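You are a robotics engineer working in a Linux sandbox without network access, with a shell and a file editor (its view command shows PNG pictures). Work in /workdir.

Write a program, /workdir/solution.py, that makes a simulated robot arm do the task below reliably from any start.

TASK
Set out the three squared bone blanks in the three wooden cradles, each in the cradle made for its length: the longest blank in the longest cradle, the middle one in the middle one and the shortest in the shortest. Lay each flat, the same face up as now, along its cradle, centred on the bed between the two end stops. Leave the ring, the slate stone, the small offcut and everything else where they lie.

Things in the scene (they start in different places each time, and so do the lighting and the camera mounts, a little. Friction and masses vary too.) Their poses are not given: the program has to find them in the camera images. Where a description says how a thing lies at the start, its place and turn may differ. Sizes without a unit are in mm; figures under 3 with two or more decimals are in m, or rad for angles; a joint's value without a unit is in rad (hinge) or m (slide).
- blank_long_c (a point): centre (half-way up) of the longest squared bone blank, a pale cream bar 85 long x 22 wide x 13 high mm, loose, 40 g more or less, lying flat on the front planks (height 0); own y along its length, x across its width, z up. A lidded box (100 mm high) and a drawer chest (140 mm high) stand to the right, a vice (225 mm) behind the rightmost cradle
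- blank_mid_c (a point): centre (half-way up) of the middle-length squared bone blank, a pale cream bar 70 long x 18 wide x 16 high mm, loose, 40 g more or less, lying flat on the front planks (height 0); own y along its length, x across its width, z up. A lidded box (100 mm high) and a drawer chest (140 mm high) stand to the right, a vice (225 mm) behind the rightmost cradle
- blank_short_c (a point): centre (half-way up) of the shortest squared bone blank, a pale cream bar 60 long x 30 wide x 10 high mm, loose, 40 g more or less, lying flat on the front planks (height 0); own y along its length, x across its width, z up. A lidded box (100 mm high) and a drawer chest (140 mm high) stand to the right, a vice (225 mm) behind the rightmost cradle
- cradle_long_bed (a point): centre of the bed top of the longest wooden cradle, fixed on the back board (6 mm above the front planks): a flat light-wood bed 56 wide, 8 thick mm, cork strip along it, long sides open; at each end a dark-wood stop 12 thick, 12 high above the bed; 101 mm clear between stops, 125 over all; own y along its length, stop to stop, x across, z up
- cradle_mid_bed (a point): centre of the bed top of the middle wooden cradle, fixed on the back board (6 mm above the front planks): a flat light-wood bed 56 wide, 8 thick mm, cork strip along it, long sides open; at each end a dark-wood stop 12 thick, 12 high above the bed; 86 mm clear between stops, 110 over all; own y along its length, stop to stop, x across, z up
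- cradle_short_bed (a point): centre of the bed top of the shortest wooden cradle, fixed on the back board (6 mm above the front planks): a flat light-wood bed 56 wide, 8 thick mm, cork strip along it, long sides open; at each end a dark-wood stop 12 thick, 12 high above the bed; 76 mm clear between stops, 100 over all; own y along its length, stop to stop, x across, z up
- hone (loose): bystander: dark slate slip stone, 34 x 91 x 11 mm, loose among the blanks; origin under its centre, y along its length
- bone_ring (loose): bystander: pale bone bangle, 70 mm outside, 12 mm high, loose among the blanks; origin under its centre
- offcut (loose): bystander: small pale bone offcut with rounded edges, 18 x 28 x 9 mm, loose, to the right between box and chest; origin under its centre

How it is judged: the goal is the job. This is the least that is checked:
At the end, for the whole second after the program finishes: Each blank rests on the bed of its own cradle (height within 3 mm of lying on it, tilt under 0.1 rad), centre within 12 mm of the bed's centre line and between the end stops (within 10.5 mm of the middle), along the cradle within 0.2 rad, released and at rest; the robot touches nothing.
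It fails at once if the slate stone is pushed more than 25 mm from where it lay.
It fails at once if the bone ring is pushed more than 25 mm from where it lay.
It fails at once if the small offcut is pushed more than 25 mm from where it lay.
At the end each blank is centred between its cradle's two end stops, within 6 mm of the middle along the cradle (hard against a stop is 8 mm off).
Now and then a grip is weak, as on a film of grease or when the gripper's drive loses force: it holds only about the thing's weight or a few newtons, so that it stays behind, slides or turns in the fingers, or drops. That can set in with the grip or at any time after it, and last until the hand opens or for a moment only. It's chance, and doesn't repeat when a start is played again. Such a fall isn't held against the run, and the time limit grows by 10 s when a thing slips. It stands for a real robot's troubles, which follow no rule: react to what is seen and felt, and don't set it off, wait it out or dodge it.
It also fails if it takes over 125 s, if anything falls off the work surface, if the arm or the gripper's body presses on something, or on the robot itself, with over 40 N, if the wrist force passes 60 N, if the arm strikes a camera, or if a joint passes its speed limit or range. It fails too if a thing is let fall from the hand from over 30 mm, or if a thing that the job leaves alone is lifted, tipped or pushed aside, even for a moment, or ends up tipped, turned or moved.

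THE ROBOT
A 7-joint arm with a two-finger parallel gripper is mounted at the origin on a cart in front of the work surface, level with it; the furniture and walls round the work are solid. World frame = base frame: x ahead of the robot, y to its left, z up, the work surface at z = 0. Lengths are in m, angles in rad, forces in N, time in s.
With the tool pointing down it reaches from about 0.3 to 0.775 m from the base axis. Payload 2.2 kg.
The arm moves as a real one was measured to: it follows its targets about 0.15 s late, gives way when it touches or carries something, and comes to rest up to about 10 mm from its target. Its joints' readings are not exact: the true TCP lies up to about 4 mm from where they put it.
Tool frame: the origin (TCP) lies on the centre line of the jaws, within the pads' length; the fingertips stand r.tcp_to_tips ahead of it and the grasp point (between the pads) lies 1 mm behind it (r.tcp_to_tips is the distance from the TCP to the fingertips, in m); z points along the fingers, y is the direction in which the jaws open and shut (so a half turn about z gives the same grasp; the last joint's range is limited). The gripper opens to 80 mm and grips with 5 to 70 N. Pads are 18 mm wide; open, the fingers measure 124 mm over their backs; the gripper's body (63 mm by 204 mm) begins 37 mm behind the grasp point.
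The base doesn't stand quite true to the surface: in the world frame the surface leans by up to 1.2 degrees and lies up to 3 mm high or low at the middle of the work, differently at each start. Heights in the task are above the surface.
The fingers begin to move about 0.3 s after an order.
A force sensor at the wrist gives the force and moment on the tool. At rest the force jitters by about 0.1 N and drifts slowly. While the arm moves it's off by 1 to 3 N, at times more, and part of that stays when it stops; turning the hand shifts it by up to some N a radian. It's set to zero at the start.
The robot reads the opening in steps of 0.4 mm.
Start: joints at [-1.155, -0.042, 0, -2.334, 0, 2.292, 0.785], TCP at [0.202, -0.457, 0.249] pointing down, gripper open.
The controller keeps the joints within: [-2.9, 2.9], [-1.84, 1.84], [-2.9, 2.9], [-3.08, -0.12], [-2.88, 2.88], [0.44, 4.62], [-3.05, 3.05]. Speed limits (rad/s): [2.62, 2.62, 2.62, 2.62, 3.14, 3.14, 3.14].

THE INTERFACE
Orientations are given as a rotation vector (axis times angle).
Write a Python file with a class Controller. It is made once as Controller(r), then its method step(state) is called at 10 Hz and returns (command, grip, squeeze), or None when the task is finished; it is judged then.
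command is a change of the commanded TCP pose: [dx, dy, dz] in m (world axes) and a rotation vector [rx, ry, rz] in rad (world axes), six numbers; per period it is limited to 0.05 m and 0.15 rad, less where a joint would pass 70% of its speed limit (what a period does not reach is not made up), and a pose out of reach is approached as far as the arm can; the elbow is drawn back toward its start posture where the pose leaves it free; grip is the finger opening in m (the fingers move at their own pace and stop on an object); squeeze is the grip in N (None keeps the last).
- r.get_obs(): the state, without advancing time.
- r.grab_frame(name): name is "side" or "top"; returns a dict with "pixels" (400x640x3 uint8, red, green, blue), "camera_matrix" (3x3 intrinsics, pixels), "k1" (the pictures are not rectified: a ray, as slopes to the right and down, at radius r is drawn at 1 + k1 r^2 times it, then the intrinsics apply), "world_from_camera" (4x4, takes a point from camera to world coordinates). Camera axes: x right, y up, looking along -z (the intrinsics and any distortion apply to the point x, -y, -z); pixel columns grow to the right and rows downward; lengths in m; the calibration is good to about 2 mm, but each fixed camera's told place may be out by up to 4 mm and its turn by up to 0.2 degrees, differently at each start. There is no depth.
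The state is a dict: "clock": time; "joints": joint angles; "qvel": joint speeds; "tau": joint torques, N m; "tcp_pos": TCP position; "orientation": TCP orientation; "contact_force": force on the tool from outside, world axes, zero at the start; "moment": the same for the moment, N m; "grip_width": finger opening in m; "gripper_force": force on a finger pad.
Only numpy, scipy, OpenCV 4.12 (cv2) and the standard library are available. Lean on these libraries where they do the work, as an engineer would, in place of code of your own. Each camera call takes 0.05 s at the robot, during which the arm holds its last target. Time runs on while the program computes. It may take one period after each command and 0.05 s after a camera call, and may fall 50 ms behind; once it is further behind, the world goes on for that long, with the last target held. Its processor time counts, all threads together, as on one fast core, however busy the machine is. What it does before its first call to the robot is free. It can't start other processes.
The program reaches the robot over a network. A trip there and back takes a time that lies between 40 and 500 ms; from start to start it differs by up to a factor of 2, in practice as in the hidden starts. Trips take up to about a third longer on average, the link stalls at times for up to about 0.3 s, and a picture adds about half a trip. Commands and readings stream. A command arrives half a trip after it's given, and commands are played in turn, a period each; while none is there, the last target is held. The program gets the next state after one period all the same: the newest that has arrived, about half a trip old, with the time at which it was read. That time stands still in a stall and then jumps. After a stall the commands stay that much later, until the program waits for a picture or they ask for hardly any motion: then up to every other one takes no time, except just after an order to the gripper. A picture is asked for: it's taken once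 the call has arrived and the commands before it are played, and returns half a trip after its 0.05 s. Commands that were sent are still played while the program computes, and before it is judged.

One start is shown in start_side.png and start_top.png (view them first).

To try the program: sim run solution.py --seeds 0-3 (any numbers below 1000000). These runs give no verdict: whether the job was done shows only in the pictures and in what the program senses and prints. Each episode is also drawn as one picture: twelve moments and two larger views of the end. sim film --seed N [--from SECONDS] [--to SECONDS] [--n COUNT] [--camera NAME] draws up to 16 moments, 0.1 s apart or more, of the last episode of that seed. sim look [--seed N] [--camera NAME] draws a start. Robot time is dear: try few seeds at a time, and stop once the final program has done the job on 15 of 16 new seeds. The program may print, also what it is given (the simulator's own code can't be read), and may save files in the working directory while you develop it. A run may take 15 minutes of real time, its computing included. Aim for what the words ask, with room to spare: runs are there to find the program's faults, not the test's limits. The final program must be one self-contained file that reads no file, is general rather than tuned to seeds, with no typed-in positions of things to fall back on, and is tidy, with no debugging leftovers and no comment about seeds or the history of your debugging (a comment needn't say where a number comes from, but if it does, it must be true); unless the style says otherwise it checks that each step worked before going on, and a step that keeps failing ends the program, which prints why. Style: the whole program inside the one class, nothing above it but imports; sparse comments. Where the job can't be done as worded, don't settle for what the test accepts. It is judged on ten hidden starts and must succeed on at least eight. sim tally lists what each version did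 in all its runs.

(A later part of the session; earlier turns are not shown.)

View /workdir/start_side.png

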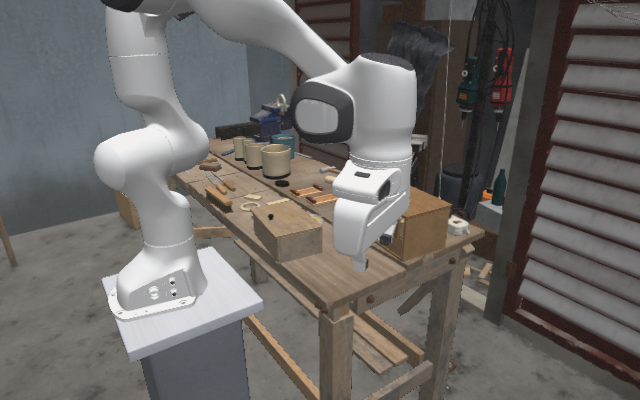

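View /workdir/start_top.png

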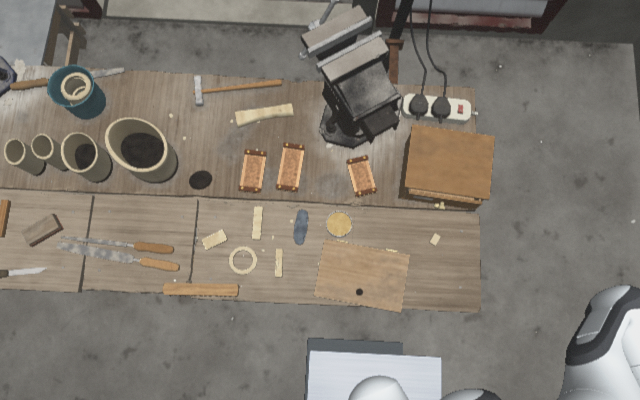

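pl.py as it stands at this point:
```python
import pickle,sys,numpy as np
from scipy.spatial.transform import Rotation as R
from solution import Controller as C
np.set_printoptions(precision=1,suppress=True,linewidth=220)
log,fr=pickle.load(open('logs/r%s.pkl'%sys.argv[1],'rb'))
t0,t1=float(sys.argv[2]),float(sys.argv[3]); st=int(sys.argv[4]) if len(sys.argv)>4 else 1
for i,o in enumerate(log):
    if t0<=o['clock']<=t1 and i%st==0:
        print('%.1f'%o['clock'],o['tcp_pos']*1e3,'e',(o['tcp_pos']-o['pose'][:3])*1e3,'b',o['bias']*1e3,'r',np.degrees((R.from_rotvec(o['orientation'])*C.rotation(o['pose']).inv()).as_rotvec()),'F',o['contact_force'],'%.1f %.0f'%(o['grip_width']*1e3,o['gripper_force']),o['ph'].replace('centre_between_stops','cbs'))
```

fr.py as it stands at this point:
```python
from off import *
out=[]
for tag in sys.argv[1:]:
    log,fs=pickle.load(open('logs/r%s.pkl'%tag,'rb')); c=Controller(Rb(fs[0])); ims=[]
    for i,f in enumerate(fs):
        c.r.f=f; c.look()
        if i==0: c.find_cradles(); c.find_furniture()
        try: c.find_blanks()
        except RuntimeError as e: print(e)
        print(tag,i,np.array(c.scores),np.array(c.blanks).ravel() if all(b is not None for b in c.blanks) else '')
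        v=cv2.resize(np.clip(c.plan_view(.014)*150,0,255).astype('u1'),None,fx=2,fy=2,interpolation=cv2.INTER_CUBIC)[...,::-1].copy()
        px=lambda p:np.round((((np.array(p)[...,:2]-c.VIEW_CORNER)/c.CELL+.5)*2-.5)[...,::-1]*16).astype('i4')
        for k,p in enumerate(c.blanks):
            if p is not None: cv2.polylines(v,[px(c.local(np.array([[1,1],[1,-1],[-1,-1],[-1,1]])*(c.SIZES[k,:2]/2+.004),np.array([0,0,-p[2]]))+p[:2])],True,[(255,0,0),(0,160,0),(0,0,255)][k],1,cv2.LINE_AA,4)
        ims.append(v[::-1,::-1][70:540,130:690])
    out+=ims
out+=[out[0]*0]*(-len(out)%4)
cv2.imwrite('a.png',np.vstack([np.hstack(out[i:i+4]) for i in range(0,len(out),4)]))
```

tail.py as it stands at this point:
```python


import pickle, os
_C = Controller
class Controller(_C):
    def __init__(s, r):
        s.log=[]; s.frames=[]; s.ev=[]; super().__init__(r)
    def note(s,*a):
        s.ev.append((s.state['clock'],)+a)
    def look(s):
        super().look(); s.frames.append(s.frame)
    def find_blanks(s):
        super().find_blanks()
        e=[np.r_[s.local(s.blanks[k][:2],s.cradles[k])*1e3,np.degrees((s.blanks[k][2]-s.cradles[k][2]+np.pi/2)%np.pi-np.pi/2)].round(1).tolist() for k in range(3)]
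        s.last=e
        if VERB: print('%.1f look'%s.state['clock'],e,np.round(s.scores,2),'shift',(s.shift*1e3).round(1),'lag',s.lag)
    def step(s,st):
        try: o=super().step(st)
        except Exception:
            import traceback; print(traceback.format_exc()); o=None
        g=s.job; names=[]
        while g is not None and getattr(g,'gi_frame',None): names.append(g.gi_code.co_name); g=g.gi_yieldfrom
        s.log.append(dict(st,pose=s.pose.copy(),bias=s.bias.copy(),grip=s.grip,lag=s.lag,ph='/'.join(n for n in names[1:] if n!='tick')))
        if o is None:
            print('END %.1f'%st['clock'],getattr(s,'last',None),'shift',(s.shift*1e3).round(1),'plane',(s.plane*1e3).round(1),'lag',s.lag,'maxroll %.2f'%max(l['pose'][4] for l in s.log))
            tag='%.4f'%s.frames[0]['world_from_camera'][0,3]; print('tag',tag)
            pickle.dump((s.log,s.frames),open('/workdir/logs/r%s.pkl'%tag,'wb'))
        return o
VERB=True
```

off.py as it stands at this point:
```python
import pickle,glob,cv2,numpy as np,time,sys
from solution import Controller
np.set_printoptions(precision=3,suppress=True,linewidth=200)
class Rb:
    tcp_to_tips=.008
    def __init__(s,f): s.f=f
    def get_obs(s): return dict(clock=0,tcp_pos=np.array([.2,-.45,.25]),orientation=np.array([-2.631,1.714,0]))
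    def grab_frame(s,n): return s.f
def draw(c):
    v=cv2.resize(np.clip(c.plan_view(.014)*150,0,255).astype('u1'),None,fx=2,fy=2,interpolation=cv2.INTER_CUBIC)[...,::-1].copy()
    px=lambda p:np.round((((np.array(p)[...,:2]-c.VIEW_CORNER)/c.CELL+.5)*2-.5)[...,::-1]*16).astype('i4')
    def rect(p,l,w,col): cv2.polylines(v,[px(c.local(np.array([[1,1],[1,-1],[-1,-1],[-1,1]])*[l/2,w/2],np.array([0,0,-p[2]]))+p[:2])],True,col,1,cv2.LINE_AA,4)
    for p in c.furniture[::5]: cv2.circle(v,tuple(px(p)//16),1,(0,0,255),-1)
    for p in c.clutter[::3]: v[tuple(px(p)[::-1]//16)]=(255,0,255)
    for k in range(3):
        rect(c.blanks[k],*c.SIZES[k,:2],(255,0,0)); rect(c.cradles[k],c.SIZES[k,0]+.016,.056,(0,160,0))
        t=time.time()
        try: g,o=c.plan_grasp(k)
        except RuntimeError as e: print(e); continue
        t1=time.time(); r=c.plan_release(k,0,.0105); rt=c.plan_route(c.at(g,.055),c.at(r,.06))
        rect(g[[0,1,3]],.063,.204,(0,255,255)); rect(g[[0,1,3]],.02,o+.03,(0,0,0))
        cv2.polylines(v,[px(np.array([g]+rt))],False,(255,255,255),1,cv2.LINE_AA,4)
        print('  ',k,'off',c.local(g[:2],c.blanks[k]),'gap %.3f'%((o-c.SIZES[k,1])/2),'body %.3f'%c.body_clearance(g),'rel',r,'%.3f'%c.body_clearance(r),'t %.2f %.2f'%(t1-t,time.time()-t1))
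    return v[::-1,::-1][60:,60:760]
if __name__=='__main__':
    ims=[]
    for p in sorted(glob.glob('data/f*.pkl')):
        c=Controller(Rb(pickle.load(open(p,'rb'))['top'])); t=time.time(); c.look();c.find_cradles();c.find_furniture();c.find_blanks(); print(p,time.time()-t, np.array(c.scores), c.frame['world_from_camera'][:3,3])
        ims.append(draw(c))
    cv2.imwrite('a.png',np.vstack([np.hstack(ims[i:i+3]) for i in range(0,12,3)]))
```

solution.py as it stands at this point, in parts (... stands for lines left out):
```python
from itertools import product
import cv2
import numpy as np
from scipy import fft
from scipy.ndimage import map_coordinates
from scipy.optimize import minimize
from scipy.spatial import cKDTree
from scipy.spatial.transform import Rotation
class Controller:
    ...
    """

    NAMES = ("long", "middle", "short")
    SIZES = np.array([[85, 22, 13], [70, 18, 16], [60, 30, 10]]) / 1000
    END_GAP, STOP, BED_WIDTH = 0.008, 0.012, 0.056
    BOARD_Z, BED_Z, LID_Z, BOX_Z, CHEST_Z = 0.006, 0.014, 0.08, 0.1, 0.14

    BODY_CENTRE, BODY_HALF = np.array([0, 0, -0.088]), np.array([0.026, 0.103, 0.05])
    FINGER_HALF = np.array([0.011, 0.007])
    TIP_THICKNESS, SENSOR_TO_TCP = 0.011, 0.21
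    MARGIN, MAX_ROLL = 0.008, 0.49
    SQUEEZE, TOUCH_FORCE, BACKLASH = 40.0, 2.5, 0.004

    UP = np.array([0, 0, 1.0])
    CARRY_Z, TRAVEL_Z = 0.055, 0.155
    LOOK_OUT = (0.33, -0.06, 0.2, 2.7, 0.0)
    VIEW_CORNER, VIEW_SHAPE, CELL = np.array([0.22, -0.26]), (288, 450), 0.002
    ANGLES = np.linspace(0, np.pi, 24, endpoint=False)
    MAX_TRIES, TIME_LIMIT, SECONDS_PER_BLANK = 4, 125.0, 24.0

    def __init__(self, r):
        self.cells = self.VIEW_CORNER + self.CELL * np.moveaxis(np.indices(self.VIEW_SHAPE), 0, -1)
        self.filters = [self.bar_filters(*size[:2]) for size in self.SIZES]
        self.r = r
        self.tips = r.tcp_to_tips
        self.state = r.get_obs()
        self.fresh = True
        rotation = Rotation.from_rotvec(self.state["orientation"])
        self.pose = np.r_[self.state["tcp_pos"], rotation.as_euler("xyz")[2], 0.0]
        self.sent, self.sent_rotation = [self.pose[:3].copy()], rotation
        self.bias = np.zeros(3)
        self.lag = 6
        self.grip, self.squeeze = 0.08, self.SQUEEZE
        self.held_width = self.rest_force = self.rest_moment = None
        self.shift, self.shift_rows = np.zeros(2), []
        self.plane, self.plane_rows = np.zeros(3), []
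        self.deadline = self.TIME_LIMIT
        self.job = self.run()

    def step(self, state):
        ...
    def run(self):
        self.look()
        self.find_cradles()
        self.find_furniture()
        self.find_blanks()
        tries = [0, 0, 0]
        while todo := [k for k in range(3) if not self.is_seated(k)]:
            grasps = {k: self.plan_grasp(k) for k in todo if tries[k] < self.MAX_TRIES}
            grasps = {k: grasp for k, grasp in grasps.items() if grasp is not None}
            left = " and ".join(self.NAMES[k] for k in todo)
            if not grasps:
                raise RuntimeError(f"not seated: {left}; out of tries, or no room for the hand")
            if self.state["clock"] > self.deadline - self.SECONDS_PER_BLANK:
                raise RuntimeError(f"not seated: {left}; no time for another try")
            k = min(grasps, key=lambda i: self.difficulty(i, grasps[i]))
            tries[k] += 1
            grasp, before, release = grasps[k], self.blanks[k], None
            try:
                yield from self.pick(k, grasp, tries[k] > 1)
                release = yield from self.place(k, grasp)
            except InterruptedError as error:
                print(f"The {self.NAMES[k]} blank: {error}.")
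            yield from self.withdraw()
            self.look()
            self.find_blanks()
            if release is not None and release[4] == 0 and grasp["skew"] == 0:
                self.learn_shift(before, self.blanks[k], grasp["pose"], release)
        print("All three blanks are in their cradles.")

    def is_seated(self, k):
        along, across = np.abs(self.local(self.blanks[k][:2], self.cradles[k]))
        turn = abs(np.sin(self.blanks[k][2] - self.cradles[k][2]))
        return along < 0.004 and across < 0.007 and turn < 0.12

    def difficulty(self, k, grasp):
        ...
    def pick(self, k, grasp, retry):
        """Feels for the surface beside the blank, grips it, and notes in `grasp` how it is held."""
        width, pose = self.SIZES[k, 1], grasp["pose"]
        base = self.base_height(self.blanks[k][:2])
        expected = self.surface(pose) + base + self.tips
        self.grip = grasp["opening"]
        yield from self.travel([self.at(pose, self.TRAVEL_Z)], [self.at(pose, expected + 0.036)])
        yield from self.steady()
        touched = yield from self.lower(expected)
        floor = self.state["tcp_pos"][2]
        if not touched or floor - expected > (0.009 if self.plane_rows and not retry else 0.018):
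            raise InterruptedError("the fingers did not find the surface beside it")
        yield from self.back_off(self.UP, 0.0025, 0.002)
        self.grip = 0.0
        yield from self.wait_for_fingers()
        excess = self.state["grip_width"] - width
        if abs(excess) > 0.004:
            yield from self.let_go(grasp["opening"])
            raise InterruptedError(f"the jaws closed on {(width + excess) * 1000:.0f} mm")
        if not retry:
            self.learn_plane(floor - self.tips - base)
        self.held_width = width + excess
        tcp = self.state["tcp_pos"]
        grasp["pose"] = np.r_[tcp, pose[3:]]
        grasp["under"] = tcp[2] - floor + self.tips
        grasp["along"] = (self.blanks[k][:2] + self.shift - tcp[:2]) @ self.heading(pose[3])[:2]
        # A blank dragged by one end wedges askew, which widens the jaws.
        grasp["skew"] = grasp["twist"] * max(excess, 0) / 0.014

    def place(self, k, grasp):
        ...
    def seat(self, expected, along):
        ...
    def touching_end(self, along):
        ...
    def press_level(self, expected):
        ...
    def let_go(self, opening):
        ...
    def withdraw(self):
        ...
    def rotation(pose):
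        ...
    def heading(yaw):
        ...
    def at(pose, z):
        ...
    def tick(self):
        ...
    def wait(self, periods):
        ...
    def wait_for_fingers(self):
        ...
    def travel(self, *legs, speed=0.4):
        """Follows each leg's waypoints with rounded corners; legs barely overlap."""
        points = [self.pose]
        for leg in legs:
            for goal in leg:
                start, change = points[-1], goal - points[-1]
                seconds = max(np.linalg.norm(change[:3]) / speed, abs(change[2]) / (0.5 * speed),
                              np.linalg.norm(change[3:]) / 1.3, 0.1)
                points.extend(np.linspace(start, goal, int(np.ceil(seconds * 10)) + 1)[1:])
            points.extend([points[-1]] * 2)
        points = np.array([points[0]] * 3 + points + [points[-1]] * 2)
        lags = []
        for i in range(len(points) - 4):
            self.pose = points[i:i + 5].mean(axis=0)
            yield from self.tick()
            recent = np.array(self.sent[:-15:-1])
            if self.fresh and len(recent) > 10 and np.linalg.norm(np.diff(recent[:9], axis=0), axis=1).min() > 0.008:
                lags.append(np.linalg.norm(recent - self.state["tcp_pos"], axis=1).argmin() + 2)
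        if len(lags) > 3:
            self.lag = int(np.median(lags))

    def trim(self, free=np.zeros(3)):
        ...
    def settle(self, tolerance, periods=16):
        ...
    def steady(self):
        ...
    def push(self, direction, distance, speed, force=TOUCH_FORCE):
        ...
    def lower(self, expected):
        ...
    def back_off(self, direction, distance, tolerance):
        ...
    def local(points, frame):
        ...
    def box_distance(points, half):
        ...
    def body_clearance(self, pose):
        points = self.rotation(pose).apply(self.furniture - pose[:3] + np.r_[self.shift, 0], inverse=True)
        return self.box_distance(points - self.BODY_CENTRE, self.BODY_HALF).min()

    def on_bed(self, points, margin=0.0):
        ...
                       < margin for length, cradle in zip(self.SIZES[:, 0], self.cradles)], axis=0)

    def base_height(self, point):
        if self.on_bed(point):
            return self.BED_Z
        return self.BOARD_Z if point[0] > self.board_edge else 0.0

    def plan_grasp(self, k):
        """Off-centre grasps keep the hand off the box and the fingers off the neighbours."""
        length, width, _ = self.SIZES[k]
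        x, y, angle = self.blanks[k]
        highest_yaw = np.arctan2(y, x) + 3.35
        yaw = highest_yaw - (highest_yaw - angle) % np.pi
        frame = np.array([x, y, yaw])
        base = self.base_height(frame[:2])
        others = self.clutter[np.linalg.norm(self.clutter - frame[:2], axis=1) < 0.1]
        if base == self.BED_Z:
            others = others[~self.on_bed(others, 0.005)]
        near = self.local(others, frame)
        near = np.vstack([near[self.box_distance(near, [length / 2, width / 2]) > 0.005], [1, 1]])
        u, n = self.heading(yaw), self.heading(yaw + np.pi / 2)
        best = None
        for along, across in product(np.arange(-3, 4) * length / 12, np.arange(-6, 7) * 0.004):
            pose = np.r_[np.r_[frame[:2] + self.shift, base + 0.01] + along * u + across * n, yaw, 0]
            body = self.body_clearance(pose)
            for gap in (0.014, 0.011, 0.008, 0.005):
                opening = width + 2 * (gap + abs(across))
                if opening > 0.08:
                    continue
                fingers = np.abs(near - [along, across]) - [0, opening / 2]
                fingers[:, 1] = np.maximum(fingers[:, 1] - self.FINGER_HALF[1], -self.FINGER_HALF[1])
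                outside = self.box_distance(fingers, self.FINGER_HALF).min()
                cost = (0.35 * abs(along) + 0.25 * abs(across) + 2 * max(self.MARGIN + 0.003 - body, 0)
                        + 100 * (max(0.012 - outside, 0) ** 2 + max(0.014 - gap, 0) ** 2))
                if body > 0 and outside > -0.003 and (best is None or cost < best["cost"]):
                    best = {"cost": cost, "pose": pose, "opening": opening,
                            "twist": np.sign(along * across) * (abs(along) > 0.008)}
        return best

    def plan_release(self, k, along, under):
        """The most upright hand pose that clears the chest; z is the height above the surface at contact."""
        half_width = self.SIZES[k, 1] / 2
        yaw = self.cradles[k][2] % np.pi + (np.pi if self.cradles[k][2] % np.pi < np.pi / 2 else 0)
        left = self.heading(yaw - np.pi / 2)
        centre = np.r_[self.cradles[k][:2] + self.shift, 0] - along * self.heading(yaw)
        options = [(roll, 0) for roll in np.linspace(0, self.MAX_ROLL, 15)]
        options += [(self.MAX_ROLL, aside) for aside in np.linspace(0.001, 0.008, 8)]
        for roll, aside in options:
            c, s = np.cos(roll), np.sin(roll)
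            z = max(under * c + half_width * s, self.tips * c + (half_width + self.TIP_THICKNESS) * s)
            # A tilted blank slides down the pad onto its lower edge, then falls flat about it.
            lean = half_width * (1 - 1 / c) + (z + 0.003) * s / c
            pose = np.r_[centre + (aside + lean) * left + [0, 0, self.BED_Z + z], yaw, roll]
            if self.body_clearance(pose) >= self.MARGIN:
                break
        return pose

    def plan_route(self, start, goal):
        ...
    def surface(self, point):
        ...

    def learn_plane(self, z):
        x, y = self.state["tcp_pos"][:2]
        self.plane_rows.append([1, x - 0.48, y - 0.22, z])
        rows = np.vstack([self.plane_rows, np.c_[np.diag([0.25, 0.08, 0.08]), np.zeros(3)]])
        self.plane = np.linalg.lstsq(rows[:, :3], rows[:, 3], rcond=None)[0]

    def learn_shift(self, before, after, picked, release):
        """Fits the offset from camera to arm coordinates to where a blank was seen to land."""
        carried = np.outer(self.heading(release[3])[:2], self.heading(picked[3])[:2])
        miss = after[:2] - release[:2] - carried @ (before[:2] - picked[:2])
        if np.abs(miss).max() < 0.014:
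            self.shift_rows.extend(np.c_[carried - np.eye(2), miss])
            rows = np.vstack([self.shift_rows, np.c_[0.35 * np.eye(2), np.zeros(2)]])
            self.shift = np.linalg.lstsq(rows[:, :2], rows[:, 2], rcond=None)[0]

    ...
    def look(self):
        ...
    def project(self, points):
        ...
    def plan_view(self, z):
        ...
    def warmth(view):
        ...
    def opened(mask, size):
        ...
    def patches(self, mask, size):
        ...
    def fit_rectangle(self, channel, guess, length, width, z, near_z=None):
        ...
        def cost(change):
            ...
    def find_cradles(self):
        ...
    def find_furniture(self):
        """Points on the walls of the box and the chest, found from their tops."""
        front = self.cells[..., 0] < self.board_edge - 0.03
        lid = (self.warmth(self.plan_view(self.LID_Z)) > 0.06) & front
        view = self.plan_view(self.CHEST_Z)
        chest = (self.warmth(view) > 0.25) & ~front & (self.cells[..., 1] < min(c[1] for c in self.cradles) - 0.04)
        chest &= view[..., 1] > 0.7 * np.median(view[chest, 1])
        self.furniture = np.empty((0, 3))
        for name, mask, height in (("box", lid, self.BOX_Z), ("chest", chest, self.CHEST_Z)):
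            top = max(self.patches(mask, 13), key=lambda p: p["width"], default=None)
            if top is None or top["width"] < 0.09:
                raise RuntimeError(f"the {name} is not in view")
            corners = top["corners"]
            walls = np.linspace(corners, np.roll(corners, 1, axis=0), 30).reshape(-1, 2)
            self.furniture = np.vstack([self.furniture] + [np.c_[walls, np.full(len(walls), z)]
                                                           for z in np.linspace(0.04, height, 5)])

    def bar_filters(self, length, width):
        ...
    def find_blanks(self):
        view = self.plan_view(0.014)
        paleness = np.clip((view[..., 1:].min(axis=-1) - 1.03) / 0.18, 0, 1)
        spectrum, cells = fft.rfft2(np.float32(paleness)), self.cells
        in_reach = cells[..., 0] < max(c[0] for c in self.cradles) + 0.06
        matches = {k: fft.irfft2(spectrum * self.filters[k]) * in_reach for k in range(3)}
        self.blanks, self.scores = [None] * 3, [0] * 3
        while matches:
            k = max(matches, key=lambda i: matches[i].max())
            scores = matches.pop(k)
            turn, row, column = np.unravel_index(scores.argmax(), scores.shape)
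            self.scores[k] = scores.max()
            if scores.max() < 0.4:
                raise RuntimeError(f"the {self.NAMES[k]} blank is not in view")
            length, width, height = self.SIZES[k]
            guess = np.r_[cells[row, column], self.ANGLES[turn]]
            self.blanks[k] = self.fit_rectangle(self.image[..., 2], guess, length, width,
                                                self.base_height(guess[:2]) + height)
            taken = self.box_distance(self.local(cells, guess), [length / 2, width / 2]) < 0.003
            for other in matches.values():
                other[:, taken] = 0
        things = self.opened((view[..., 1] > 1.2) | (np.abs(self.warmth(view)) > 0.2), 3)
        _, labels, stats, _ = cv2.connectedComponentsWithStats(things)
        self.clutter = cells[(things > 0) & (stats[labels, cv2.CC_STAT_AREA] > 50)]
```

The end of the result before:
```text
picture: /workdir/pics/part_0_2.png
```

```bash
cd /workdir; python3 pl.py 0.2003 102 138 7 | cut -c1-170; cat solution.py > probe.py; cat >> probe.py <<'E'

_C=Controller
class Controller(_C):
    def difficulty(s,k,g):
        a,b=_C.difficulty(s,k,g); return (k!=(0 if s.first else 1)),b
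    first=True
    def seat(s,expected,along):
        yield from _C.seat(s,expected,along); s.first=False
        if s.pose[4]>0:
            right=s.heading(s.pose[3]+np.pi/2); p=s.state['tcp_pos']; q=s.pose.copy()
            print('roll',s.pose[4],'model',s.body_clearance(np.r_[p,s.pose[3:]]),'shift',s.shift,'off cradle',s.local(p[:2]-s.shift,s.cradles[1]))
            s.pose[2]+=.002
            f=yield from s.push(right,.025,lambda:.008)
            print('felt',f,'moved',(s.state['tcp_pos']-p)@right,s.state['contact_force']-s.rest_force,s.state['gripper_force'],'model',s.body_clearance(np.r_[s.state['tcp_pos'],s.pose[3:]]))
            raise RuntimeError('probe done')
E
sim run probe.py --seeds 10
```

```text
102.4 [600.   44.3  33.8] e [ 5.3  0.5 -0.3] b [-1.1  8.9  4. ] r [0.1 1.7 1. ] F [-0.9  1.2 -0.4] 17.8 40 place/seat/push
103.1 [594.2  44.4  34.9] e [6.5 2.2 0.7] b [-1.1  8.6  3.7] r [0.1 1.6 1. ] F [ 2.1  1.6 -0.5] 17.8 40 place/seat/push
103.8 [601.9  47.   40.7] e [-0.1  1.5  6.6] b [ 2.9  8.6 -0.6] r [0.4 0.4 1.4] F [-1.3  1.2 -0.2] 17.8 40 place/seat/back_off/settle
104.5 [600.6  46.3  36.1] e [-1.4  0.7  2. ] b [ 4.6  7.9 -2.9] r [0.2 0.7 1.4] F [-0.4  1.3 -0.3] 17.8 40 place/seat/back_off/settle
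105.2 [601.5  46.   34.4] e [-0.5  0.4  0.3] b [ 4.9  7.6 -3.3] r [0.1 0.7 1.4] F [-0.9  1.3  0.2] 17.8 40 place/let_go/wait_for_fingers/wait
105.9 [601.8  46.   34.6] e [  0.8  -4.  -10.6] b [ 4.9  7.6 -3.3] r [0.2 0.7 1.4] F [-1.   1.1  0.1] 38.2 0 withdraw/travel
106.6 [610.8  58.4  64. ] e [ 12.2  -1.8 -57.5] b [ 4.9  7.6 -3.3] r [ 0.3 -0.4  1.5] F [-1.7  2.  -0.6] 38.2 0 withdraw/travel
107.3 [580.1  43.1 149.1] e [149.4  58.  -34. ] b [ 4.9  7.6 -3.3] r [-12.1   0.6  20.9] F [-0.4  3.1 -0.5] 38.2 0 withdraw/travel
108.0 [358.7 -59.7 189.6] e [ 28.7   0.3 -10.4] b [ 4.9  7.6 -3.3] r [-2.7  3.7  6.2] F [-1.7  0.9 -0.3] 38.2 0 withdraw/wait
109.1 [339.1 -54.  198.9] e [-46.2 -20.7   8.3] b [ 4.9  7.6 -3.3] r [ 0.5  0.4 26.5] F [ 0.1  1.3 -0.3] 43.5 0 pick/travel
109.8 [414.5 -18.7 186.8] e [-67.8 -31.9  12.9] b [ 4.9  7.6 -3.3] r [-0.   0.2 38.3] F [-0.1 -0.5 -0.1] 80.1 0 pick/travel
110.5 [512.7  25.  170.7] e [-63.8 -33.5  12.9] b [ 4.9  7.6 -3.3] r [-0.7 -0.7 37.6] F [ 2.4 -0.  -0.9] 80.1 0 pick/travel
111.2 [586.3  61.5 154.3] e [-6.8 -4.9 73.7] b [ 4.9  7.6 -3.3] r [-0.2 -1.4  8.3] F [ 0.1 -0.4  1.4] 80.1 0 pick/travel
111.9 [588.5  62.2  64.7] e [-4.5 -4.3  7.7] b [ 4.9  7.6 -3.3] r [-0.9  1.2  2.4] F [ 0.6 -0.3  1.2] 80.1 0 pick/steady/settle/wait
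112.6 [592.5  64.1  56.5] e [-0.5 -2.4 11.4] b [ 5.4 10.  -2.9] r [-0.7  0.9  2.2] F [0.4 0.3 0.2] 80.1 0 pick/lower/push
113.3 [590.8  66.5  42.6] e [-2.3  0.1 15.3] b [ 7.4  9.7 -2.9] r [-0.4  1.1  2. ] F [0.3 0.4 0.2] 80.1 0 pick/lower/push
114.0 [593.4  66.9  27.2] e [0.3 0.5 9.8] b [ 7.3  9.4 -2.9] r [-0.3  1.1  1.8] F [0.4 0.6 0.2] 80.1 0 pick/lower/push
114.7 [593.5  66.9  23. ] e [ 0.5  0.5 -2.6] b [7.2 9.2 1.1] r [-0.1  1.1  1.5] F [-1.8  0.4  7.1] 80.1 3 pick/back_off/settle/wait
115.4 [597.9  67.3  25.9] e [4.8 0.9 0.3] b [3.1 8.4 1. ] r [-0.   0.6  1.4] F [0.6 0.5 0.7] 80.1 0 pick/back_off/settle
116.1 [596.5  66.8  24.9] e [ 3.4  0.4 -0.7] b [-0.2  8.1  1.4] r [-0.   0.7  1.5] F [0.3 0.6 0.3] 80.1 0 pick/back_off/settle
116.8 [594.2  66.5  23.6] e [ 1.1  0.1 -2. ] b [-0.3  8.   1.6] r [-0.   1.   1.6] F [0.7 0.4 0.5] 80.1 0 pick/wait_for_fingers/wait
117.5 [594.1  66.5  23.7] e [ 1.  -0.  -1.9] b [-0.3  8.   1.6] r [-0.   1.   1.6] F [0.7 0.1 0.3] 26.8 0 pick/wait_for_fingers/wait
118.2 [596.2  66.8  29.2] e [  3.9  -1.4 -24.4] b [-0.3  8.   1.6] r [0.  0.5 0.3] F [0.9 0.  0.5] 17.8 40 place/travel
118.9 [588.1  89.3  52.5] e [ 18.2 -29.1  -4.5] b [-0.3  8.   1.6] r [  0.1  -0.3 -26.1] F [ 0.6 -0.1  0.3] 17.8 40 place/travel
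119.6 [566.  131.   54.2] e [ 3.8 22.  -3.8] b [-0.3  8.   1.6] r [  0.4  -7.2 -33.2] F [ 0.3  0.7 -0.5] 17.8 40 place/travel
120.3 [558.3  96.1  63.3] e [-3.9 24.5  4.6] b [-0.3  8.   1.6] r [  6.8  -5.7 -34.1] F [-0.7  1.3  0.7] 17.8 40 place/travel
121.0 [561.2  60.2  56. ] e [-0.9 15.3 -3.3] b [-0.3  8.   1.6] r [  4.9   1.3 -21. ] F [-2.2  2.8  0.2] 17.8 40 place/travel
121.7 [562.3  45.2  56.9] e [0.2 0.3 0.6] b [-0.4  7.8  2.5] r [-0.2  1.3 -0.5] F [-1.   1.2 -0.2] 17.8 40 place/seat/lower/push
122.4 [559.4  43.5  53.7] e [-2.8 -1.4 16.8] b [1.  9.2 2.5] r [-0.9  0.9  0.5] F [-0.9  1.  -0.6] 17.8 40 place/seat/lower/push
123.1 [558.6  44.3  40.1] e [-3.5 -0.6 12.9] b [4.8 9.8 2.5] r [-0.5  0.9  0.4] F [-1.1  1.3 -0.3] 17.8 40 place/seat/lower/push
123.8 [561.4  44.6  36.6] e [-0.7 -0.3 12.2] b [5.2 9.8 2.5] r [-0.7  0.8  0.4] F [-2.2  1.5  5.6] 17.8 40 place/seat/touching_end/wait
124.5 [567.5  45.7  43.4] e [5.3 0.8 2.9] b [5.2 9.8 6.5] r [-0.4  0.5  0.5] F [-0.6  2.1  0.5] 17.8 40 place/seat/back_off/settle/wait
125.2 [562.7  44.5  42.8] e [ 1.8 -0.1  2.3] b [1.7 9.6 2.6] r [-0.9  1.   0.6] F [-1.3  1.6 -0.3] 17.8 40 place/seat/push
125.9 [559.4  44.1  41.5] e [6.6 1.4 1. ] b [1.7 9.7 0.8] r [-0.9  1.   0.4] F [-0.9  2.  -0.4] 17.8 40 place/seat/push
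126.6 [553.1  42.3  38.2] e [ 8.5  1.5 -2.3] b [ 1.6 10.2  2.6] r [-1.1  1.2  0.7] F [-1.2  1.2 -0.3] 17.8 40 place/seat/push
127.3 [545.9  40.9  40.4] e [ 3.6  0.7 -0.1] b [ 1.6 10.3  2.9] r [-1.1  1.2  0.9] F [-1.   1.5 -0. ] 17.8 40 place/seat/push
128.0 [566.8  48.5  51.2] e [-2.2  1.9 10.6] b [ 1.5 10.4  3.1] r [ 0.2 -0.3  1. ] F [0.1 1.6 0.6] 17.8 40 place/seat/settle/wait
128.7 [566.6  47.6  41.9] e [-2.3  1.   1.4] b [ 4.2  8.9 -1.4] r [-0.   0.3  0.7] F [-1.3  0.8 -0.1] 17.8 40 place/seat/settle
129.4 [568.2  46.6  41.2] e [-0.7  0.   6.5] b [ 4.6  8.4 -2.9] r [0.  0.5 0.6] F [-1.4  1.2 -0.3] 17.8 40 place/seat/lower/push
130.1 [568.1  45.5  32.1] e [-0.9 -1.1  7.2] b [ 5.7  9.3 -2.9] r [-0.3  1.   0.4] F [-0.5  1.6 -0.2] 17.8 40 place/seat/lower/push
130.8 [568.5  46.2  28.2] e [-0.5 -0.3 -4. ] b [6.1 9.4 1.1] r [-0.4  1.1  0.2] F [-2.4  1.4  5.3] 17.8 41 place/seat/back_off/settle/wait
131.5 [573.4  46.9  32. ] e [ 4.5  0.3 -0.3] b [2.6 9.2 1.4] r [-0.3  0.7  0.5] F [-1.   1.3 -0.3] 17.8 40 place/seat/back_off/settle
132.2 [571.9  46.6  31.7] e [ 4.1  0.3 -0.6] b [-0.2  9.1  1.8] r [-0.6  0.8  0.6] F [-0.9  1.7 -0.2] 17.8 40 place/seat/push
132.9 [566.7  45.3  30.3] e [ 7.1  1.  -2. ] b [-0.3  9.7  3.5] r [-1.   1.3  0.7] F [-0.4  1.5 -0.1] 17.8 40 place/seat/push
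133.6 [563.1  45.4  32.8] e [-7.9 -1.7  0.5] b [ 3.6 10.4  3. ] r [-0.5  0.9  0.9] F [ 3.7  2.  -0.2] 17.8 40 place/seat/back_off/settle/wait
134.3 [572.4  49.1  38.5] e [1.4 2.1 6.2] b [ 2.5  8.8 -2. ] r [ 0.1 -0.1  1. ] F [-1.   1.  -0.4] 17.8 40 place/seat/back_off/settle
135.0 [569.9  47.7  33.2] e [-1.1  0.6  1. ] b [ 3.7  8.3 -2.6] r [-0.2  0.3  0.9] F [-0.5  1.3 -0.5] 17.8 40 place/seat/back_off/settle
135.7 [570.2  47.7  32.9] e [-0.9  0.7  0.6] b [ 3.5  8.1 -2.9] r [-0.1  0.3  0.8] F [-0.8  1.  -0.5] 17.8 40 place/let_go/wait_for_fingers/wait
136.4 [570.1  47.8  32.9] e [  1.3  -8.4 -17. ] b [ 3.5  8.1 -2.9] r [-0.1  0.3  0.7] F [-1.1  1.4  0.2] 38.2 0 withdraw/travel
137.1 [578.9  65.3  67.7] e [ 19.1   3.6 -67.6] b [ 3.5  8.1 -2.9] r [-0.9 -1.   2.3] F [-1.2  1.4 -1.4] 38.2 0 withdraw/travel
137.8 [527.   31.8 156.4] e [156.4  70.3 -35.9] b [ 3.5  8.1 -2.9] r [-18.5   2.8  23.9] F [-1.1  0.9  2.1] 38.2 0 withdraw/travel
seed 10: ran (50.94 s, 0.39 s of it while the program computed)
  peaks (forces smoothed over 0.04 s; joint_speed as a share of its limit): {'wrist_N': 14.24, 'joint_speed': 0.58}
  printed:
    roll 0.45499999999999996 model 0.008667455953182808 shift [-0.00105924 -0.00323895] off cradle [0.00121522 0.00884748]
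    felt True moved 0.021393274613005078 [0.01672722 3.40052562 0.01906392] 39.953758120536804 model -0.003170978316089014
    Stopped: probe done
seed 10 drawn, picture: /workdir/pics/film_22_10.png
1 run
```

```bash
cd /workdir; python3 - <<'E'
s=open('solution.py').read()
def rep(a,b):
    global s
    assert s.count(a)==1,(s.count(a),a); s=s.replace(a,b)
def blk(a,b,t):
    global s
    i=s.index(a); j=s.index(b,i) if b else len(s); s=s[:i]+t+s[j:]
blk("    BODY_CENTRE, BODY_HALF","    SQUEEZE,",'''    BODY_CENTRE, BODY_HALF, BODY_ROUNDING = np.array([0, 0, -0.088]), np.array([0.028, 0.102, 0.05]), 0.012
    PAD_HALF, TIP_THICKNESS, FINGER_THICKNESS, SENSOR_TO_TCP = 0.011, 0.012, 0.023, 0.21
    MARGIN, MAX_ROLL = 0.006, 0.49
''')
rep("self.box_distance(points - self.BODY_CENTRE, self.BODY_HALF).min()","self.box_distance(points - self.BODY_CENTRE, self.BODY_HALF - self.BODY_ROUNDING).min() - self.BODY_ROUNDING")
rep("        points = self.rotation(pose).apply(self.furniture - pose[:3] + np.r_[self.shift, 0], inverse=True)\n        return self.box_distance(points - self.BODY_CENTRE,",
    "        points = self.furniture + np.r_[self.shift(pose), 0] - pose[:3]\n        points = self.rotation(pose).apply(points, inverse=True) - self.BODY_CENTRE\n        return self.box_distance(points,")
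rep("np.linspace(0.04, height, 5)])","np.arange(height, 0.04, -0.008)])")
rep("walls = np.linspace(corners, np.roll(corners, 1, axis=0), 30).reshape(-1, 2)\n","walls = np.linspace(corners, np.roll(corners, 1, axis=0), 30).reshape(-1, 2)\n            walls = walls[walls[:, 1] > walls[:, 1].max() - 0.07]\n")
rep('"""Points on the walls of the box and the chest, found from their tops."""','"""Points on the box\'s and the chest\'s walls next to the work, found from their tops."""')
blk("    def plan_grasp","    def plan_release",'''    def plan_grasp(self, k):
        """Off-centre grasps keep the hand off the box and the fingers off the neighbours."""
        length, width, _ = self.SIZES[k]
        x, y, angle = self.blanks[k]
        highest_yaw = np.arctan2(y, x) + 3.35
        yaw = highest_yaw - (highest_yaw - angle) % np.pi
        frame = np.array([x, y, yaw])
        base = self.base_height(frame[:2])
        near = self.local(self.clutter, frame)
        keep = (np.abs(near).max(axis=1) < 0.1) & (self.box_distance(near, [length / 2, width / 2]) > 0.002)
        if base == self.BED_Z:
            keep &= ~self.on_bed(self.clutter, 0.005)
        near, tall = near[keep], self.tall[keep]
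        thickness = np.where(tall, self.FINGER_THICKNESS, self.TIP_THICKNESS + 0.002)
        u, n = self.heading(yaw), self.heading(yaw + np.pi / 2)
        best = None
        for along, across in product(np.arange(-3, 4) * length / 12, np.arange(-6, 7) * 0.004):
            pose = np.r_[np.r_[frame[:2] + self.shift(frame), base + 0.01] + along * u + across * n, yaw, 0]
            body = self.body_clearance(pose)
            for gap in (0.014, 0.011, 0.008, 0.005):
                opening = width + 2 * (gap + abs(across))
                if opening > 0.08 or body < 0:
                    continue
                reach = np.c_[np.full(len(near), self.PAD_HALF), opening / 2 + thickness]
                room = self.box_distance(near - [along, across], reach)
                outside = room.min(initial=1)
                cost = (0.35 * abs(along) + 0.25 * abs(across) + 2 * max(self.MARGIN + 0.004 - body, 0)
                        + 100 * (max(0.012 - outside, 0) ** 2 + max(0.014 - gap, 0) ** 2))
                if outside > -0.004 and (best is None or cost < best["cost"]):
                    crowding = near[tall & (room < 0.01), 1]
                    best = {"cost": cost, "pose": pose, "opening": opening,
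                            "twist": np.sign(along * across) * (abs(along) > 0.008),
                            "escape": -np.sign(crowding.sum()) * n}
        return best

''')
rep('''        touched = yield from self.lower(expected)
        floor = self.state["tcp_pos"][2]
''','''        touched = yield from self.lower(expected)
        floor = self.state["tcp_pos"][2]
        # Beside something tall the back of a finger may have met that first: edge away while it helps.
        for _ in range(3 if touched and grasp["escape"].any() else 0):
            self.pose[:3] += 0.004 * grasp["escape"]
            yield from self.back_off(self.UP, 0.001, 0.005)
            touched = yield from self.lower(expected)
            gained, floor = floor - self.state["tcp_pos"][2], self.state["tcp_pos"][2]
            if gained < 0.002:
                break
''')
rep("(self.blanks[k][:2] + self.shift - tcp[:2])","(self.blanks[k][:2] + self.shift(tcp) - tcp[:2])")
rep("np.r_[self.cradles[k][:2] + self.shift, 0]","np.r_[self.cradles[k][:2] + self.shift(self.cradles[k]), 0]")
rep('''            # A tilted blank slides down the pad onto its lower edge, then falls flat about it.
            lean = half_width * (1 - 1 / c) + (z + 0.003) * s / c
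''','''            # Let go on a tilt, a blank falls flat a little to the side the fingers point to.
            lean = 0.4 * z * s / c
''')
rep("np.linspace(0.001, 0.008, 8)","np.linspace(0.001, 0.006, 6)")
rep("self.shift, self.shift_rows = np.zeros(2), []","self.shifts, self.shift_rows = np.zeros((2, 2)), []")
blk("    def learn_shift","    # Vision",'''    def shift(self, point):
        """The offset from camera to arm coordinates, on the front planks or on the back board."""
        return self.shifts[int(point[0] > self.board_edge)]

    def learn_shift(self, before, after, picked, release):
        """Fits both offsets, kept small and alike, to where a blank was seen to land."""
        carried = np.outer(self.heading(release[3])[:2], self.heading(picked[3])[:2])
        miss = after[:2] - release[:2] - carried @ (before[:2] - picked[:2])
        if before[0] < self.board_edge and np.abs(miss).max() < 0.014:
            self.shift_rows.extend(np.c_[carried, -np.eye(2), miss])
            prior = np.vstack([0.2 * np.eye(4), 0.5 * np.c_[np.eye(2), -np.eye(2)]])
            rows = np.vstack([self.shift_rows, np.c_[prior, np.zeros(6)]])
            self.shifts = np.linalg.lstsq(rows[:, :4], rows[:, 4], rcond=None)[0].reshape(2, 2)

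''')
rep('''                seconds = max(np.linalg.norm(change[:3]) / speed, abs(change[2]) / (0.5 * speed),
                              np.linalg.norm(change[3:]) / 1.3, 0.1)
''','''                swing = np.arctan2(goal[1], goal[0]) - np.arctan2(start[1], start[0])
                seconds = max(np.linalg.norm(change[:3]) / speed, abs(change[2]) / (0.5 * speed),
                              np.linalg.norm(change[3:]) / 1.3, abs(swing), abs(change[3] - swing) / 1.4, 0.1)
''')
rep('''        paleness = np.clip((view[..., 1:].min(axis=-1) - 1.03) / 0.18, 0, 1)
''','''        warmth = self.warmth(view)
        paleness = np.clip((view[..., 1:].min(axis=-1) - 1.02) / 0.16, 0, 1) * np.clip((warmth + 0.16) / 0.05, 0, 1)
''')
blk("            taken = self.box_distance",None,'''            distance = np.minimum(distance, self.box_distance(self.local(cells, self.blanks[k]),
                                                              [length / 2, width / 2]))
            for other in matches.values():
                other[:, distance < 0.003] = 0
        things = self.opened(((view[..., 1] > 1.2) | (np.abs(warmth) > 0.2)) & (distance > 0.003), 3)
        _, labels, stats, _ = cv2.connectedComponentsWithStats(things)
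        things = (things > 0) & (stats[labels, cv2.CC_STAT_AREA] > 50) | (distance < 0)
        self.clutter = cells[things]
        # The wooden tools on the front planks stand taller than the bone and the slate.
        self.tall = ((warmth > 0.2) & (cells[..., 0] < self.board_edge))[things]
''')
rep("        while matches:\n","        distance = np.ones(self.VIEW_SHAPE)\n        while matches:\n")
rep("SECONDS_PER_BLANK = 4, 125.0, 24.0","SECONDS_PER_BLANK = 4, 125.0, 21.0")
rep('''            if self.state["clock"] > self.deadline - self.SECONDS_PER_BLANK:
''','''            spare = 8.0 if all(self.on_bed(blank[:2]) for blank in self.blanks) else 0.0
            if self.state["clock"] > self.deadline - self.SECONDS_PER_BLANK - spare:
''')
rep('''        return along < 0.004 and across < 0.007 and turn < 0.12''','''        cramped = self.plan_release(k, 0.0, 0.01)[4] > 0
        return along < 0.004 and across < (0.009 if cramped else 0.007) and turn < 0.12''')
open('solution.py','w').write(s)
t=open('tail.py').read().replace("s.shift*1e3","s.shifts.ravel()*1e3")
t=t.replace("    def step(s,st):","""    def place(s,k,g):
        print('%.1f'%s.state['clock'],k,'cost %.1f open %.0f along %.1f under %.1f width %.1f twist %d skew %.1f esc %d'%(g['cost']*1e3,g['opening']*1e3,g['along']*1e3,g['under']*1e3,s.held_width*1e3,g['twist'],np.degrees(g['skew']),g['escape'].any()))
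        return (yield from super().place(k,g))
    def touching_end(s,a):
        e=yield from super().touching_end(a); print('high contact, end',e); return e
    def press_level(s,e):
        print('press level'); yield from super().press_level(e)
    def step(s,st):""").replace("'maxroll","'q7 %.2f'%min(l['joints'][6] for l in s.log),'maxroll").replace("VERB=True","VERB=False")
open('tail.py','w').write(t)
t=open('off.py').read().replace("try: g,o=c.plan_grasp(k)","try: G=c.plan_grasp(k); g,o=G['pose'],G['opening']").replace("'body %.3f'","G['escape'].any(),'body %.3f'")
open('off.py','w').write(t)
E
python3 off.py | grep -v "off \[0. 0.\] gap 0.014 False.* 0.   \]"; python3 fr.py 0.2127 0.2003 | cut -c1-100;  cat solution.py tail.py > dev.py; sim run dev.py --seeds 0,2,5,11
```

```text
data/f0_881.pkl 0.4879772663116455 [0.906 0.876 0.729] [0.255 0.155 1.332]
data/f10_987.pkl 0.3020162582397461 [0.843 0.8   0.871] [0.24  0.139 1.363]
   0 off [ 0.021 -0.   ] gap 0.014 False body 0.012 rel [0.609 0.383 0.025 3.242 0.   ] 0.229 t 0.02 0.06
   1 off [0. 0.] gap 0.014 False body 0.147 rel [0.589 0.036 0.03  3.199 0.42 ] 0.006 t 0.06 0.07
data/f11_1000.pkl 0.4803431034088135 [0.934 0.859 0.891] [0.2  0.16 1.32]
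   1 off [0. 0.] gap 0.011 True body 0.187 rel [0.581 0.037 0.03  3.376 0.455] 0.008 t 0.06 0.09
   2 off [0.015 0.004] gap 0.018 False body 0.010 rel [0.624 0.235 0.025 2.962 0.   ] 0.173 t 0.03 0.09
data/f1_880.pkl 0.3453249931335449 [0.849 0.806 0.842] [0.231 0.15  1.334]
   1 off [-0.006  0.016] gap 0.030 False body 0.010 rel [0.6   0.125 0.025 3.264 0.   ] 0.070 t 0.03 0.08
data/f2_932.pkl 0.3640778064727783 [0.902 0.741 0.883] [0.213 0.128 1.353]
   1 off [0. 0.] gap 0.011 False body 0.024 rel [0.647 0.251 0.025 3.35  0.   ] 0.199 t 0.06 0.07
   2 off [0. 0.] gap 0.008 True body 0.156 rel [0.597 0.343 0.025 3.195 0.   ] 0.192 t 0.07 0.10
data/f3_934.pkl 0.32095861434936523 [0.918 0.871 0.853] [0.208 0.129 1.355]
   0 off [0. 0.] gap 0.008 False body 0.098 rel [0.638 0.245 0.025 3.259 0.   ] 0.194 t 0.05 0.07
   2 off [-0.015  0.02 ] gap 0.025 False body 0.010 rel [0.592 0.102 0.025 2.922 0.   ] 0.047 t 0.02 0.08
data/f4_936.pkl 0.3695526123046875 [0.92  0.806 0.831] [0.206 0.138 1.342]
data/f5_933.pkl 0.5470826625823975 [0.837 0.904 0.888] [0.25  0.157 1.331]
   2 off [0. 0.] gap 0.008 False body 0.170 rel [0.627 0.325 0.025 3.247 0.   ] 0.214 t 0.05 0.07
data/f6_965.pkl 0.8260869979858398 [0.925 0.838 0.811] [0.235 0.13  1.358]
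data/f7_971.pkl 0.3348674774169922 [0.95  0.842 0.879] [0.217 0.163 1.347]
data/f8_968.pkl 0.4811570644378662 [0.927 0.912 0.824] [0.222 0.143 1.322]
   1 off [0. 0.] gap 0.008 True body 0.211 rel [0.599 0.324 0.025 2.952 0.   ] 0.173 t 0.09 0.10
data/f9_974.pkl 0.37294793128967285 [0.847 0.823 0.897] [0.221 0.156 1.356]
   0 off [0.007 0.012] gap 0.026 False body 0.012 rel [0.612 0.156 0.025 2.887 0.   ] 0.098 t 0.03 0.06
   2 off [-0.015  0.   ] gap 0.011 False body 0.094 rel [0.608 0.364 0.025 3.422 0.   ] 0.226 t 0.04 0.06
0.2127 0 [0.902 0.741 0.883] [ 0.433  0.392 -1.562  0.37   0.269  0.301  0.352  0.344  1.295]
0.2127 1 [0.901 0.748 0.884] [ 0.433  0.392 -1.562  0.648  0.253  0.207  0.352  0.344  1.297]
0.2127 2 [0.975 0.747 0.882] [ 0.595  0.107 -0.245  0.648  0.253  0.205  0.352  0.344  1.296]
0.2127 3 [0.975 0.747 0.858] [ 0.595  0.107 -0.245  0.648  0.253  0.205  0.342  0.348  1.304]
0.2127 4 [0.974 0.748 0.853] [ 0.595  0.107 -0.245  0.648  0.253  0.204  0.342  0.348  1.3  ]
0.2127 5 [0.975 0.75  0.856] [ 0.595  0.107 -0.246  0.648  0.253  0.204  0.342  0.348  1.304]
0.2127 6 [0.974 0.745 0.857] [ 0.595  0.107 -0.246  0.648  0.253  0.205  0.342  0.348  1.302]
0.2003 0 [0.934 0.859 0.891] [ 0.45   0.324  0.67   0.343  0.385  1.173  0.45   0.226 -0.238]
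0.2003 1 [0.928 0.86  0.893] [ 0.592  0.339 -0.223  0.343  0.385  1.173  0.45   0.226 -0.24 ]
0.2003 2 [0.929 0.858 0.873] [ 0.592  0.339 -0.226  0.343  0.385  1.175  0.624  0.235 -0.19 ]
0.2003 3 [0.929 0.865 0.872] [ 0.592  0.339 -0.226  0.34   0.39   1.188  0.624  0.235 -0.19 ]
0.2003 4 [0.929 0.852 0.872] [ 0.592  0.339 -0.223  0.581  0.041  0.208  0.624  0.235 -0.192]
0.2003 5 [0.928 0.849 0.872] [ 0.592  0.339 -0.226  0.581  0.041  0.314  0.624  0.235 -0.191]
0.2003 6 [0.928 0.792 0.87 ] [ 0.592  0.339 -0.226  0.579  0.047  0.243  0.624  0.235 -0.192]
seed 0: ran (73.58 s, 1.08 s of it while the program computed)
  peaks (forces smoothed over 0.04 s; joint_speed as a share of its limit): {'wrist_N': 15.81, 'joint_speed': 0.49}
  printed:
    9.9 0 cost 0.0 open 50 along 0.0 under 9.7 width 21.5 twist 0 skew 0.0 esc 0
    33.4 2 cost 0.0 open 58 along -0.1 under 9.4 width 29.5 twist 0 skew 0.0 esc 0
    57.4 1 cost 6.0 open 78 along -5.9 under 10.4 width 17.8 twist 0 skew -0.0 esc 0
    All three blanks are in their cradles.
    END 71.7 [[0.6, 1.1, -0.9], [1.5, -0.9, -0.5], [1.0, -0.1, -0.3]] shift [-1.  -2.4 -2.6 -1.3] plane [6.2 3.9 9.2] lag 5 q7 -2.25 maxroll 0.00
    tag 0.2312
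seed 2: ran (78.54 s, 1.16 s of it while the program computed)
  peaks (forces smoothed over 0.04 s; joint_speed as a share of its limit): {'wrist_N': 15.27, 'joint_speed': 0.5}
  printed:
    11.5 1 cost 1.0 open 40 along 0.6 under 8.9 width 17.8 twist 0 skew 0.0 esc 0
    35.2 0 cost 0.0 open 50 along 0.2 under 9.9 width 21.5 twist 0 skew 0.0 esc 0
    61.2 2 cost 8.7 open 46 along -2.7 under 13.4 width 29.1 twist 0 skew 0.0 esc 1
    All three blanks are in their cradles.
    END 76.6 [[1.8, 0.8, -0.3], [1.4, 1.8, 0.1], [0.2, 0.2, -1.5]] shift [ 0.3 -6.4 -3.3 -2.5] plane [ 2.6  8.  14.6] lag 5 q7 -2.19 maxroll 0.00
    tag 0.2127
seed 5: ran (70.27 s, 0.92 s of it while the program computed)
  peaks (forces smoothed over 0.04 s; joint_speed as a share of its limit): {'wrist_N': 16.38, 'joint_speed': 0.51}
  printed:
    9.3 1 cost 0.0 open 46 along -0.5 under 9.8 width 17.8 twist 0 skew 0.0 esc 0
    32.2 0 cost 4.7 open 38 along 0.3 under 9.1 width 21.5 twist 0 skew 0.0 esc 0
    54.0 2 cost 19.4 open 80 along -14.9 under 10.5 width 31.8 twist -1 skew -7.2 esc 0
    All three blanks are in their cradles.
    END 68.6 [[1.5, 0.3, -0.8], [1.8, 0.2, 1.4], [2.4, -2.0, -5.2]] shift [ 0.7 -0.8 -0.4 -0.7] plane [ 2.9  2.8 16. ] lag 5 q7 -2.08 maxroll 0.00
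    tag 0.2077
seed 11: ran (77.33 s, 1.22 s of it while the program computed)
  peaks (forces smoothed over 0.04 s; joint_speed as a share of its limit): {'wrist_N': 12.58, 'joint_speed': 0.5}
  printed:
    12.1 0 cost 0.0 open 50 along 0.9 under 8.3 width 21.5 twist 0 skew 0.0 esc 0
    34.3 2 cost 7.0 open 66 along 16.0 under 9.5 width 29.5 twist 1 skew 0.0 esc 0
    59.1 1 cost 1.5 open 40 along 1.4 under 11.0 width 17.8 twist 0 skew 0.0 esc 1
    Stopped: not seated: middle; out of tries, or no room for the hand
    END 75.5 [[1.3, -2.3, -0.4], [-18.5, 3.8, -4.2], [0.6, 1.0, 0.2]] shift [1.2 0.6 1.2 1.3] plane [-1.5 10.8 -2.1] lag 5 q7 -2.37 maxroll 0.45
    tag 0.2003
seed 0 drawn, picture: /workdir/pics/film_26_0.png
seed 2 drawn, picture: /workdir/pics/film_26_2.png
seed 5 drawn, picture: /workdir/pics/film_26_5.png
seed 11 drawn, picture: /workdir/pics/film_26_11.png
4 run
```

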